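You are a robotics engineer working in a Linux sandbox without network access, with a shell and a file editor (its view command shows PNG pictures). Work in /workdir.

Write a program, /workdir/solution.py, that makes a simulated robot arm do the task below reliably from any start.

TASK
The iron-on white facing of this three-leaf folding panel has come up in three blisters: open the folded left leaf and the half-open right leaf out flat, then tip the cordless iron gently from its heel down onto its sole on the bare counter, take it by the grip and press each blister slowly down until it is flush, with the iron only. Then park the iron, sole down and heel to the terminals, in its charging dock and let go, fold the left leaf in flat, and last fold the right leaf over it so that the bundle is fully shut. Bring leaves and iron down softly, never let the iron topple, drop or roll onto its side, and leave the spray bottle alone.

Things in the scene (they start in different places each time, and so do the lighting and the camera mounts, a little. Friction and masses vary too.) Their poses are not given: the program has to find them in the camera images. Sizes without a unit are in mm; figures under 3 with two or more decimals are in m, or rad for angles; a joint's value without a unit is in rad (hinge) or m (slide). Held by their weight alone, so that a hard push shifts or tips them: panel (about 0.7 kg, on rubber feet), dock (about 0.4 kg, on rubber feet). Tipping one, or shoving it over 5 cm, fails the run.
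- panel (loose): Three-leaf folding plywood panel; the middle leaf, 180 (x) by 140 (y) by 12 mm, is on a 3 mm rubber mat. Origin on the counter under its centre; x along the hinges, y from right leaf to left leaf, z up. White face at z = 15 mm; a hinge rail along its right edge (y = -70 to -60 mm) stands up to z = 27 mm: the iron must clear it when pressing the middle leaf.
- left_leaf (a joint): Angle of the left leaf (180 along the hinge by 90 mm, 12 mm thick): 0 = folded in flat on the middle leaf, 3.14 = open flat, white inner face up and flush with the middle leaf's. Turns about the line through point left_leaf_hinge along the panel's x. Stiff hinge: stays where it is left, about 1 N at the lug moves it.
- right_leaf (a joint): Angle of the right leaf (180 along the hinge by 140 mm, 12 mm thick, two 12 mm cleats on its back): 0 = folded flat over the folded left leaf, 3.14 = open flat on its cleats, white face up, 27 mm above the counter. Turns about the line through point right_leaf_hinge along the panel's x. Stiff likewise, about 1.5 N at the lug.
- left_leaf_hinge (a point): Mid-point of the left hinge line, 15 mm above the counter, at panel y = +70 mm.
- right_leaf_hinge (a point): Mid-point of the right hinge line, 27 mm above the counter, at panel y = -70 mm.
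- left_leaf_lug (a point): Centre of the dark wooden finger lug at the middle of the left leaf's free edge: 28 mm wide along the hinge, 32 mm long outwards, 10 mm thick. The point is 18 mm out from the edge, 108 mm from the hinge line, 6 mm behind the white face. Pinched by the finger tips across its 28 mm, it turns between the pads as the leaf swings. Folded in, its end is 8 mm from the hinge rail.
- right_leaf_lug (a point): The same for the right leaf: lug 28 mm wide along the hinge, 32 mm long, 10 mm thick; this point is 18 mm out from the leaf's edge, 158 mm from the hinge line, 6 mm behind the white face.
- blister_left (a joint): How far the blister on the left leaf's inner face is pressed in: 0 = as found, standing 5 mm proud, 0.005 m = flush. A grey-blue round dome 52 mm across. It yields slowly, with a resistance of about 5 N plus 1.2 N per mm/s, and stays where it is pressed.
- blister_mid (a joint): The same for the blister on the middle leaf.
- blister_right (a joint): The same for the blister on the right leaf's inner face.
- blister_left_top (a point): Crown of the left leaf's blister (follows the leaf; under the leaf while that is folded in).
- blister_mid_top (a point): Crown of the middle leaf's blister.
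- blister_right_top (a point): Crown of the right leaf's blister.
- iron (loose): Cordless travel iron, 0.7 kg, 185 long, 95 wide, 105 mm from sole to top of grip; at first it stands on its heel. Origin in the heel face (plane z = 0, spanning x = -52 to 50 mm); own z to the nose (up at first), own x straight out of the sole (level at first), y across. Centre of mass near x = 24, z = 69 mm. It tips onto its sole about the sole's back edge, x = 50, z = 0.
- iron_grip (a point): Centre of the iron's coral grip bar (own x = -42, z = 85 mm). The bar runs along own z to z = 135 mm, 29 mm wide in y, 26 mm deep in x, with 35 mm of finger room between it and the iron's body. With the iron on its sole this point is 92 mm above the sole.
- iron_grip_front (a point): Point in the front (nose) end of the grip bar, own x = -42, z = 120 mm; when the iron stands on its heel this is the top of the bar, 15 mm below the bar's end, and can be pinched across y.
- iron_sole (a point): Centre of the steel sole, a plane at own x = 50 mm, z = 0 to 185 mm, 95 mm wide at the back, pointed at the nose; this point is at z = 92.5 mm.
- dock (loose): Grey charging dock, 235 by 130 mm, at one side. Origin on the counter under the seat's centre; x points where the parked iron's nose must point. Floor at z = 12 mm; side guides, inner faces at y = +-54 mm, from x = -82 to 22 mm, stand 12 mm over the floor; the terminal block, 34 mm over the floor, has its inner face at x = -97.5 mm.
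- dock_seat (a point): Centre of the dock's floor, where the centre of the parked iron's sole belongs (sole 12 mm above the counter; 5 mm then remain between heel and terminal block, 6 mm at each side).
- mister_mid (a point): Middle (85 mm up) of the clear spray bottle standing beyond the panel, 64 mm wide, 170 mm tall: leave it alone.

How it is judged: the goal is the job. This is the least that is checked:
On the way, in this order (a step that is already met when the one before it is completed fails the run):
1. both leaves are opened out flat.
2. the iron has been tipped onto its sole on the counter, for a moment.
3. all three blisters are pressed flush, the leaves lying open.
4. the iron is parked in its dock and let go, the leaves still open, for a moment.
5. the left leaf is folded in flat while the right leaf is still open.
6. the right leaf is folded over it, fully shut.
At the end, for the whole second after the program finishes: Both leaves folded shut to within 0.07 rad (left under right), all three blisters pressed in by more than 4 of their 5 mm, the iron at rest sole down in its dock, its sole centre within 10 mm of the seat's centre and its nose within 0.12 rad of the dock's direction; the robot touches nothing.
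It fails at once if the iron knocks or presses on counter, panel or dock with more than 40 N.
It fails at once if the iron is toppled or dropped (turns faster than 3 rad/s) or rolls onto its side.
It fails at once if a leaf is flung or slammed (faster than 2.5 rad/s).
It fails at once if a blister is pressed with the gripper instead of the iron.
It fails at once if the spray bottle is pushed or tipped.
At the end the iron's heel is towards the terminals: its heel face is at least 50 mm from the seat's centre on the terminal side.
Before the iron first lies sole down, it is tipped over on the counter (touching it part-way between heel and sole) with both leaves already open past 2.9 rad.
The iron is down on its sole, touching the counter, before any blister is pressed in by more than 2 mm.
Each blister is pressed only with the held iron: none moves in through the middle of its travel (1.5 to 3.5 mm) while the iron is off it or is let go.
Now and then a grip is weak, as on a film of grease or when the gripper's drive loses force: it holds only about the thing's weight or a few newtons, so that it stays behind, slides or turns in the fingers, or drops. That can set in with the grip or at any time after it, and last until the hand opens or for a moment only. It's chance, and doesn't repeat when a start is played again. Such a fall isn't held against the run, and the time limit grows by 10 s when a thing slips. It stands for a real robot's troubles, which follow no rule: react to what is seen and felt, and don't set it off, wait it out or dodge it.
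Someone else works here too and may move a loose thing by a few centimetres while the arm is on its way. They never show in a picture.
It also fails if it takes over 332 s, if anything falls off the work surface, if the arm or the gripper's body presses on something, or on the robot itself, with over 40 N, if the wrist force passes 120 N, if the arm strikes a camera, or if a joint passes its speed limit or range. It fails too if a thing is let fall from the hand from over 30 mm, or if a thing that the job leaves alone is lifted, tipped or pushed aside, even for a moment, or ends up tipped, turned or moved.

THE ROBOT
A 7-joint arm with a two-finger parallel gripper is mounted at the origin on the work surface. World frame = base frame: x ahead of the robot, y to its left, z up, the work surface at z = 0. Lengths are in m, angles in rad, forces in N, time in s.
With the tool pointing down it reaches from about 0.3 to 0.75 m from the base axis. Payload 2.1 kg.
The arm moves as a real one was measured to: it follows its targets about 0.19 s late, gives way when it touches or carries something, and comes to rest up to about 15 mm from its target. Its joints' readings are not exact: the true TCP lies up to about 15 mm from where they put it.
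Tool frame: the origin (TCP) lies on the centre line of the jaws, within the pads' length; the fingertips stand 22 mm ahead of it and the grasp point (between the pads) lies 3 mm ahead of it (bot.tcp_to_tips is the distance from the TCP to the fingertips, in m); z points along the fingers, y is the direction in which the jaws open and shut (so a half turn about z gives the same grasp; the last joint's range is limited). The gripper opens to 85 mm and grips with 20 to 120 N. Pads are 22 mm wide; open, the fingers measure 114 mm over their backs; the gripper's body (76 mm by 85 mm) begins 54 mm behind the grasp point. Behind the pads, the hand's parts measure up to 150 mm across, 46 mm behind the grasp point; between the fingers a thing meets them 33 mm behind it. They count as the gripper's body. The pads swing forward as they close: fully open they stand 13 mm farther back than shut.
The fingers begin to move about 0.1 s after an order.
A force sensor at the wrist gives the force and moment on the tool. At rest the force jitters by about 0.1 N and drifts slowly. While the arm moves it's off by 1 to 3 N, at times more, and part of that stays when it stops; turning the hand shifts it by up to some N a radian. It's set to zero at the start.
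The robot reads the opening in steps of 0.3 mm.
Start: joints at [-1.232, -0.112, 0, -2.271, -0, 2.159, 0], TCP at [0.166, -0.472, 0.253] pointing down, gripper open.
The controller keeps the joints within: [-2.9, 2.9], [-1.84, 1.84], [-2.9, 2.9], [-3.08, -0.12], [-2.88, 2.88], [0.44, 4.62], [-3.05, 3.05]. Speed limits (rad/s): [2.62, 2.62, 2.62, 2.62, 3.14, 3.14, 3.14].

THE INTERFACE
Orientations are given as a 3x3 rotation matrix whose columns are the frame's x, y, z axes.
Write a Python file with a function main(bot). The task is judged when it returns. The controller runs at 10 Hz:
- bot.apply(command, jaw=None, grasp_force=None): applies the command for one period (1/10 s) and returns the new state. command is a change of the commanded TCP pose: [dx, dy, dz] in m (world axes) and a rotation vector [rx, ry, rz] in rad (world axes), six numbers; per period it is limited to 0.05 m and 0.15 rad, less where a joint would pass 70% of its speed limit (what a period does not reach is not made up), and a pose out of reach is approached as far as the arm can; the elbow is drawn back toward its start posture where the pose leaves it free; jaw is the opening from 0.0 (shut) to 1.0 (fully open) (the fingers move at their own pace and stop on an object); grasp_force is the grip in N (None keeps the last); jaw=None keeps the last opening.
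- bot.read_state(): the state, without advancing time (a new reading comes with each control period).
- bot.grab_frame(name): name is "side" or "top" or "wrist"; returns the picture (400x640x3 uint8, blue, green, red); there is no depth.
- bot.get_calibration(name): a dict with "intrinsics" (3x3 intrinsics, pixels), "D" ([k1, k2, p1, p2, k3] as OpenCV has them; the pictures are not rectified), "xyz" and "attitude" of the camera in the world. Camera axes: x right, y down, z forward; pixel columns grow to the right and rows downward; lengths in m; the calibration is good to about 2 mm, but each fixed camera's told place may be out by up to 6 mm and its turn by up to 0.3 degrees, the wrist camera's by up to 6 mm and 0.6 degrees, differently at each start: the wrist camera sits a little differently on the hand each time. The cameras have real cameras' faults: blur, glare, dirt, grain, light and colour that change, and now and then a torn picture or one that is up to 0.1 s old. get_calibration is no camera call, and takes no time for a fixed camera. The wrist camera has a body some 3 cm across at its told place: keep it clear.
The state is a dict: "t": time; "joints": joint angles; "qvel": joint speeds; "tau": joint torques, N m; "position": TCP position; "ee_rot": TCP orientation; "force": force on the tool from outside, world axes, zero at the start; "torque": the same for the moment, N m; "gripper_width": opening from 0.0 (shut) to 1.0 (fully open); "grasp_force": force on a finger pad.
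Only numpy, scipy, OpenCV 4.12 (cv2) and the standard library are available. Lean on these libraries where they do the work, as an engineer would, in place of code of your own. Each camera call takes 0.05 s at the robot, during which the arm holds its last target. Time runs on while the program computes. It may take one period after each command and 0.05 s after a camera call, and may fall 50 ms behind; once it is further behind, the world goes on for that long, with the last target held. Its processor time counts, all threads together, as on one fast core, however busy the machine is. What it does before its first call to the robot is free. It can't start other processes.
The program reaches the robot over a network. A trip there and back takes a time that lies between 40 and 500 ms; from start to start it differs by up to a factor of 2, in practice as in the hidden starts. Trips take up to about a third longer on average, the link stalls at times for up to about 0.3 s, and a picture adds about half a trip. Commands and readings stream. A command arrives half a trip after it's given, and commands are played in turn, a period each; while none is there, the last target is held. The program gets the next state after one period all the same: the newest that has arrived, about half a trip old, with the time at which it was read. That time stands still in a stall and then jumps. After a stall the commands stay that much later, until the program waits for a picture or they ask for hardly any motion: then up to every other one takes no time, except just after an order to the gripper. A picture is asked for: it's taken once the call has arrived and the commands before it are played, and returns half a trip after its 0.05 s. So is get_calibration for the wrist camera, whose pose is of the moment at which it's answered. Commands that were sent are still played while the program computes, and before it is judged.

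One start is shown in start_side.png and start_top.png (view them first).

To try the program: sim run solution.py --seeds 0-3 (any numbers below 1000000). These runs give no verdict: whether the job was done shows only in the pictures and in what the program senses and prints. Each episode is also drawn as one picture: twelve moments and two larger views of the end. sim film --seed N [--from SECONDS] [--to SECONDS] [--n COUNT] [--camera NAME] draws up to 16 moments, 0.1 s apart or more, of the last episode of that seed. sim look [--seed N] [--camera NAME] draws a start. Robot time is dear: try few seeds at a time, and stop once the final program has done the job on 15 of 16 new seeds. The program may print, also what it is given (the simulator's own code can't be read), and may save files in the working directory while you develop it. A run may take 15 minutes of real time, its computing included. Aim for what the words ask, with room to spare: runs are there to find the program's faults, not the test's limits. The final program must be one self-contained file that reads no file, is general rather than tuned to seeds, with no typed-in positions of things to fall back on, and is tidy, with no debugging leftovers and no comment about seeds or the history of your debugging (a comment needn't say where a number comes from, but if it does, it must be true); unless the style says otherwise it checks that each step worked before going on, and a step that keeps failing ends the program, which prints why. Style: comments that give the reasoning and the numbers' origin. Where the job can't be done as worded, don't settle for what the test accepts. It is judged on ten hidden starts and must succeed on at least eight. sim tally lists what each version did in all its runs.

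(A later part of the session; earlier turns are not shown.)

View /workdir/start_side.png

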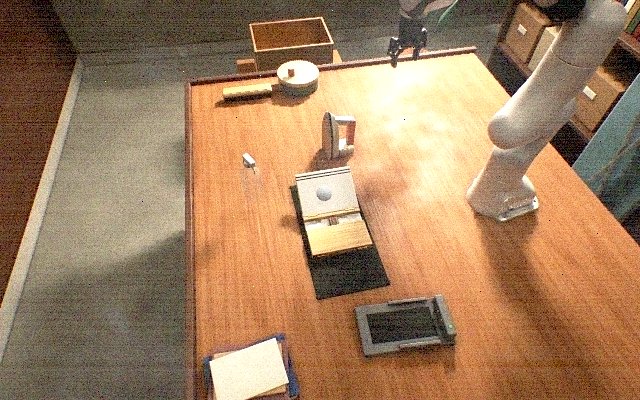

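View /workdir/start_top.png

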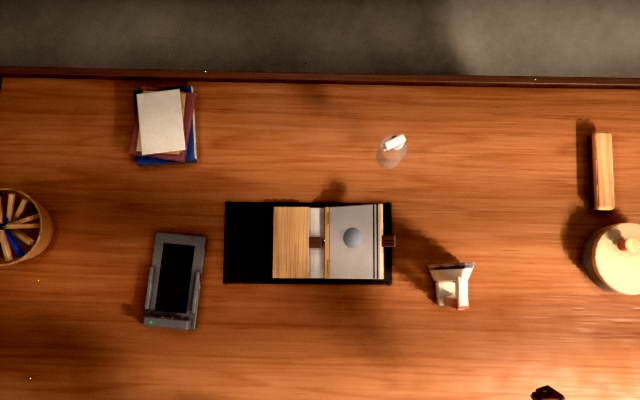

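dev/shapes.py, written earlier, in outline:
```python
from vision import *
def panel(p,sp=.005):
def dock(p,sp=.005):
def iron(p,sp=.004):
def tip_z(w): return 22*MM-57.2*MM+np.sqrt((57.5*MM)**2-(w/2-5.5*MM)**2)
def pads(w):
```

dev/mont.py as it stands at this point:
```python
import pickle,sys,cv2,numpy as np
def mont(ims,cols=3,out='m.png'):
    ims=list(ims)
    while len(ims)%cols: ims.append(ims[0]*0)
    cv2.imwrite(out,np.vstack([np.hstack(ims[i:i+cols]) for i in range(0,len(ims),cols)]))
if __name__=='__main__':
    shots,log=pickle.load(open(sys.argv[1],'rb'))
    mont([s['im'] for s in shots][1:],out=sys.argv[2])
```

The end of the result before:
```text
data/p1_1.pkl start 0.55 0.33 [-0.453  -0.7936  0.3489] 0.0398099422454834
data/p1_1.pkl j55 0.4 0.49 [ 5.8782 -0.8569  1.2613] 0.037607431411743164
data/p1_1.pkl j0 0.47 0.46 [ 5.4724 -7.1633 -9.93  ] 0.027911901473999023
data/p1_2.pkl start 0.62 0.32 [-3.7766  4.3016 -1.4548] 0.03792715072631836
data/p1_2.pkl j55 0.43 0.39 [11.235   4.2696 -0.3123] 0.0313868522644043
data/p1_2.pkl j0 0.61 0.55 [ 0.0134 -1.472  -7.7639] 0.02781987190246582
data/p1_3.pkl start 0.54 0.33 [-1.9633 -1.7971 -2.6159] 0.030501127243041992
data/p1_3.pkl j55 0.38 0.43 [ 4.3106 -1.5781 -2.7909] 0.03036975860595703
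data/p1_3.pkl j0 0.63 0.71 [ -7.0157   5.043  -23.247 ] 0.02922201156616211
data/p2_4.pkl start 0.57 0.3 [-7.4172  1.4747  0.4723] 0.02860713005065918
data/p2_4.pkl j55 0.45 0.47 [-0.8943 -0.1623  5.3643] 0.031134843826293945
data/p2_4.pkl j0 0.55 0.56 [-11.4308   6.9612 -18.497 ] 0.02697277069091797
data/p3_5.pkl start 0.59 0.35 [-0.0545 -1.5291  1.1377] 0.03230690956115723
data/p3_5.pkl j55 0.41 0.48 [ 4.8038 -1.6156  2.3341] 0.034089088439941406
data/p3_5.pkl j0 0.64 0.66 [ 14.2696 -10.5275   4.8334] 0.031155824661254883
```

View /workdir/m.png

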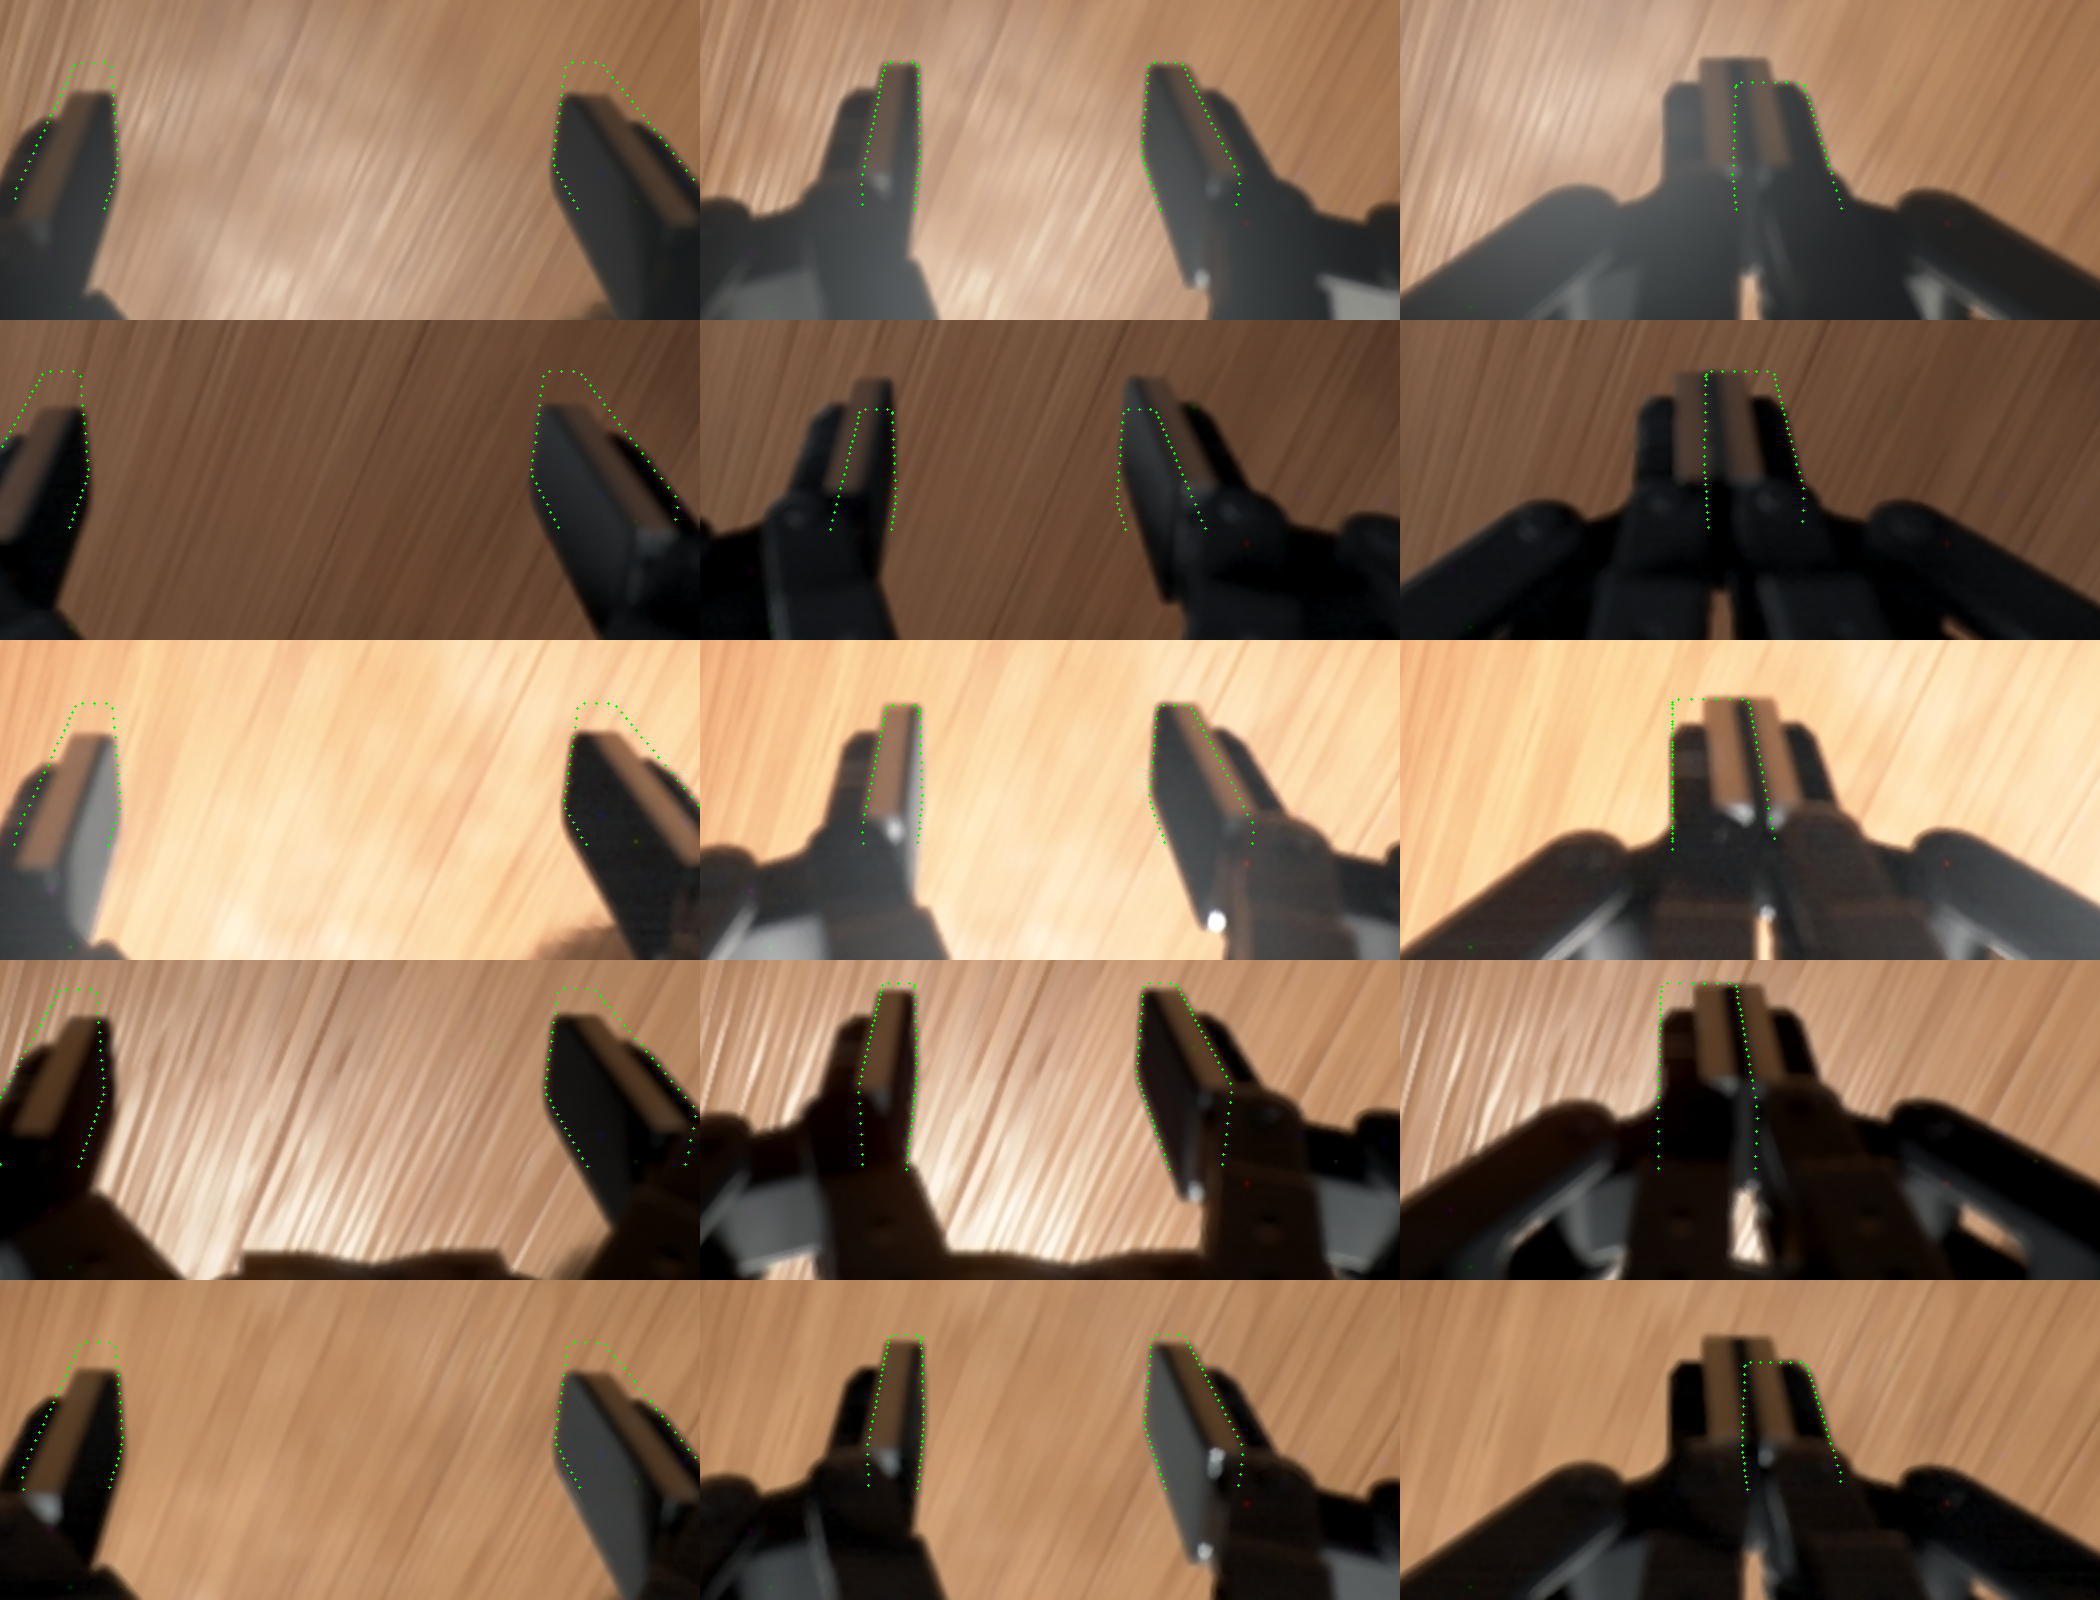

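```bash
cd /workdir; cat > dev/bundle.py <<'E'
import pickle,glob,time,sys
import shapes,vision
from shapes import *
from mont import mont
np.set_printoptions(precision=4,suppress=True,linewidth=190)
class M2(Model):
    def __init__(s,parts,sp,hinges=()):
        s.V=np.vstack([np.array(p[0],float)*MM for p in parts])
        if M2.light: return
        Model.__init__(s,parts,sp,hinges)
        A=[];B=[];U=[];o=0
        for corners,_,link in parts:
            hull=ConvexHull(np.array(corners,float)*MM)
            for face,nb in enumerate(hull.neighbors):
                for other in nb[nb>face]:
                    if hull.equations[face,:3]@hull.equations[other,:3]>0.9999: continue
                    i,j=np.intersect1d(hull.simplices[face],hull.simplices[other]);c=int(np.linalg.norm(hull.points[i]-hull.points[j])/sp)
                    for u in (np.arange(c)+.5)/max(c,1): A.append(i+o);B.append(j+o);U.append(u)
            o+=len(corners)
        s.A,s.B,s.U=np.array(A),np.array(B),np.array(U)[:,None]
M2.light=False
shapes.Model=M2
def hand(v,s):
    T=frame(s['position'],s['ee_rot']); w=s['gripper_width']*.085; z=tip_z(w)/MM; w=w/MM/2
    for k in(-1,1):
        v.hide(carry(T,np.array(box((-16,17),(k*(w-4),k*(w+17)),(z+4,z-40)))*MM))
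        v.hide(carry(T,np.array(box((-22,20),(k*(w-4),k*(w+38)),(z-38,z-55)))*MM))
    v.clear[378:]=0
def load(f,tag,cam='wrist'):
    for sh in pickle.load(open(f,'rb'))[0]:
        if sh['tag']==tag and sh['cam']==cam:
            c=sh['cal'];v=View(sh['im'],c,frame(c['xyz'],c['attitude']));v.s=sh['s']
            if cam=='wrist':hand(v,sh['s'])
            return v
def bundle(fn,P,obs,spread,free,rounds=(6,5,4,3,3,3),psig=8):
    P=dict(P);p0=np.array([P[k] for k in free],float)
    for rad in rounds:
        m=fn(P);D=[];M2.light=True
        dV=[]
        for k in free:
            dV.append((fn({**P,k:P[k]+1}).V-m.V))
        M2.light=False
        dP=np.array([d[m.A]*(1-m.U)+d[m.B]*m.U for d in dV]);base=m.points.copy()
        for v,pose,ang in obs:
            ch,n,st=m.outline(v,pose,ang);px=v.project(m.place(m.frames(pose,ang),ch))
            D.append((ch,n,px,*find_edges(v,px,n,st,rad)))
        k=len(spread);cur=np.array([P[q] for q in free])
        def res(x):
            m.points=base+np.tensordot(x[:len(free)],dP,1);r=[(cur+x[:len(free)]-p0)/psig]
            for i,((v,pose,ang),(ch,n,px,off,w)) in enumerate(zip(obs,D)):
                y=x[len(free)+i*k:][:k]*spread
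                miss=((v.project(m.place(m.frames(nudge(pose,y),ang+y[6:]),ch))-px)*n).sum(1)-off
                r+=[miss*np.sqrt(w/(1+(miss/(rad/3))**2)),y/spread]
            return np.concatenate(r)
        x=least_squares(res,np.zeros(len(free)+k*len(obs)),method='lm',ftol=1e-4).x
        for i,q in enumerate(free):P[q]=P[q]+x[i]
        obs=[(v,nudge(pose,x[len(free)+i*k:][:k]*spread),ang+(x[len(free)+i*k:][:k]*spread)[6:]) for i,(v,pose,ang) in enumerate(obs)]
    print({k:round(float(v),1) for k,v in P.items()})
    return P,obs
def first(m,v,xy,angs,spread,z=0):
    sc,p,a=search(m,v,[(frame([*xy,z],turn(Z*y)),np.array(a)) for y in np.arange(-.24,.25,.04) for a in angs],.06,2.5)
    q,p,a=refine(m,v,p,a,(p,a),spread);print(round(sc,2),round(q,2),gap(p,np.eye(4)),a)
    return v,p,a
if __name__=='__main__':
  F=['data/p1_1.pkl','data/p1_2.pkl','data/p1_3.pkl','data/p2_4.pkl']
  sp=np.r_[.02,.02,.01,.015,.015,.1]
  if sys.argv[1]=='panel':
    sp=np.r_[sp,.001,.2]
    obs=[first(panel(PANEL0),load(f,t),(.53,0),[(0,a) for a in np.arange(2,2.7,.1)],sp) for f in F for t in('panel0','panel1')]
    P,obs=bundle(panel,PANEL0,obs,sp,[k for k in PANEL0 if k!='wx']);m=panel(P)
  if sys.argv[1]=='dock':
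    obs=[first(dock(DOCK0),load(f,t),(.43,.34),[()],sp) for f,t in [(f,'dock0') for f in F]+[(F[3],'dock1')]]
    P,obs=bundle(dock,DOCK0,obs,sp,[k for k in DOCK0 if k!='y']);m=dock(P)
  if sys.argv[1]=='iron':
    obs=[first(iron(IRON0),load(f,t),(.43,-.33),[()],sp) for f,t in [(f,t) for f in F[:3] for t in('iron0','iron1')]+[(F[3],'iron'+k) for k in'ABCD']]
    P,obs=bundle(iron,IRON0,obs,sp,[k for k in IRON0 if k not in('bz1','bx','hx')],psig=3,rounds=(6,6,5,5,4,4,3,3,3));m=iron(P)
  for v,p,a in obs:print(gap(p,np.eye(4)),a,round(refine(m,v,p,a,(p,a),sp,(3,))[0],2))
  pickle.dump([(v.s,v.pose,p) for v,p,a in obs],open(f'data/{sys.argv[1]}.obs','wb'))
  if sys.argv[1]=='iron': mont([draw(m,*o,k=3)[350:1180,620:1260] for o in obs][1:],3)
  else: mont([draw(m,*o,k=1.5) for o in obs][:6],2)
E
python3 dev/bundle.py panel; cp m.png m0.png;python3 dev/bundle.py dock; cp m.png m1.png; python3 dev/bundle.py iron
```

View /workdir/m0.png

View /workdir/m.png

```text
0.64 0.5 [ 0.54    0.0066 -0.0004  0.0019 -0.0184 -0.0837] [0.     2.5926]
0.57 0.52 [ 0.5385 -0.0037 -0.0077  0.0092 -0.006  -0.086 ] [0.     2.6301]
0.69 0.63 [ 0.5552  0.0218  0.0156  0.0174 -0.0236  0.0974] [-0.      2.3432]
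0.72 0.6 [ 0.5502  0.0255  0.0043  0.0065 -0.0269  0.0971] [0.     2.6168]
0.46 0.41 [ 0.5651  0.0058  0.0069  0.0021 -0.017  -0.0898] [0.     2.5917]
0.5 0.53 [ 0.5633  0.001   0.009   0.0014 -0.0067 -0.0805] [-0.      2.3445]
0.68 0.59 [ 0.5882  0.0148  0.006   0.0186 -0.033  -0.1016] [-0.      2.5296]
0.59 0.54 [ 0.588   0.0142  0.0047  0.0369 -0.0027 -0.0796] [0.     2.0548]
{'mx': 104.7, 'my0': -189.9, 'my1': 198.0, 's0': 48.8, 's1': 52.3, 's2': 57.7, 's3': 61.4, 'w': 69.1, 'wx': 89.0}
[ 0.5444  0.0065  0.0073 -0.0068 -0.0219 -0.0831] [-0.0007  2.7525] 0.78
[ 0.54   -0.0017  0.0053 -0.0132 -0.0269 -0.0822] [0.0005 2.7504] 0.79
[ 0.561   0.0211  0.0064  0.001  -0.0353  0.0969] [0.0013 2.6546] 0.81
[ 0.5496  0.0273  0.0183  0.13   -0.0027  0.093 ] [-0.0004  2.5344] 0.75
[ 0.5692  0.0041  0.0115 -0.0301 -0.0305 -0.0926] [-0.0004  2.7063] 0.72
[ 0.5634 -0.0005  0.0084 -0.0149 -0.0146 -0.0882] [-0.0012  2.7055] 0.69
[ 0.5866  0.0134  0.0053 -0.0164 -0.0312 -0.0738] [-0.0001  2.6713] 0.75
[ 0.5885  0.0147  0.0035 -0.0233 -0.0382 -0.0745] [0.0008 2.8513] 0.68
0.85 0.94 [ 0.4625  0.3427  0.0053 -0.0027 -0.0163 -0.1057] []
0.94 1.0 [ 0.4495  0.3234  0.0051  0.0011 -0.0251  0.0185] []
0.83 0.94 [ 0.47    0.3479  0.0071 -0.0218 -0.0242 -0.1442] []
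0.81 0.94 [ 0.4572  0.3292  0.0008 -0.009  -0.0385  0.004 ] []
0.86 0.74 [ 0.456   0.3297 -0.0023  0.0111 -0.0253  0.005 ] []
{'x0': -122.6, 'x1': 114.2, 'y': 65.0, 'p0': -82.9, 'p1': 88.9, 'py': 40.3, 'g': 63.3, 'ty': 53.8, 't0': -118.8}
[ 0.4632  0.3426  0.002   0.0006 -0.0138 -0.1038] [] 0.96
[ 0.45    0.3233  0.002  -0.006  -0.0215  0.0172] [] 1.0
[ 0.4707  0.3479  0.0039 -0.0293 -0.0256 -0.1428] [] 0.97
[ 0.4582  0.3292 -0.0014 -0.001  -0.0334  0.0039] [] 0.95
[ 0.4548  0.3297 -0.0025 -0.0014 -0.0328  0.0017] [] 0.93
0.5 0.51 [ 0.4378 -0.3451  0.0036 -0.0247 -0.0109 -0.1562] []
0.48 0.43 [ 0.439  -0.3439  0.0028 -0.0296 -0.0077 -0.1638] []
0.61 0.69 [ 0.4498 -0.376   0.0013 -0.0239 -0.0054 -0.0399] []
0.47 0.62 [ 0.4499 -0.3743  0.001  -0.0232 -0.0002 -0.0394] []
0.51 0.51 [ 0.4495 -0.3347  0.0045 -0.0278 -0.0122  0.1076] []
0.55 0.43 [ 0.4541 -0.3305 -0.0031 -0.0232  0.004   0.1048] []
0.46 0.58 [ 0.4562 -0.3399 -0.0121 -0.0071 -0.0089 -0.1251] []
0.6 0.66 [ 0.4566 -0.3473 -0.     -0.024  -0.0154 -0.1076] []
0.48 0.64 [ 0.46   -0.3492 -0.0044 -0.0289  0.0076 -0.109 ] []
0.62 0.5 [ 0.4657 -0.3405  0.007  -0.0034 -0.0079 -0.0553] []
{'w0': 43.6, 'w1': 46.2, 'z1': 54.2, 'w2': 44.4, 'z2': 99.6, 'w3': 31.1, 'z3': 135.5, 'sk': 36.4, 'b': 1.0, 'nb': 177.9, 't0': 29.9, 't1': 25.6, 'tz': 87.9, 'tn': 149.9, 'hw': 28.9, 'hz': 23.1, 'hx': -52.0, 'bz0': -2.2, 'bz1': 135.0, 'pw': 11.1, 'pa': -49.0, 'paz': 135.5, 'pb': 11.8, 'pbz': 151.4, 'pt': 24.6, 'bw': 13.2, 'bx': -55.0}
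[ 0.4381 -0.3446  0.0056 -0.0231 -0.0054 -0.1705] [] 0.55
[ 0.4393 -0.3434  0.0056 -0.0264 -0.007  -0.1775] [] 0.53
[ 0.45   -0.3765  0.006  -0.0296 -0.0182 -0.034 ] [] 0.71
[ 0.4505 -0.3748  0.0058 -0.0307 -0.0187 -0.0359] [] 0.64
[ 0.4499 -0.3354  0.0051 -0.0425 -0.0123  0.0988] [] 0.64
[ 0.4517 -0.333   0.0055 -0.0383 -0.012   0.0961] [] 0.6
[ 0.4543 -0.3433 -0.0065 -0.0196 -0.0076 -0.1344] [] 0.64
[ 0.457  -0.3476  0.0019 -0.0296 -0.0265 -0.1175] [] 0.73
[ 0.458  -0.3492  0.0027 -0.0288 -0.0048 -0.1121] [] 0.7
[ 0.4668 -0.3394  0.0078 -0.0479 -0.0245 -0.0808] [] 0.61
```

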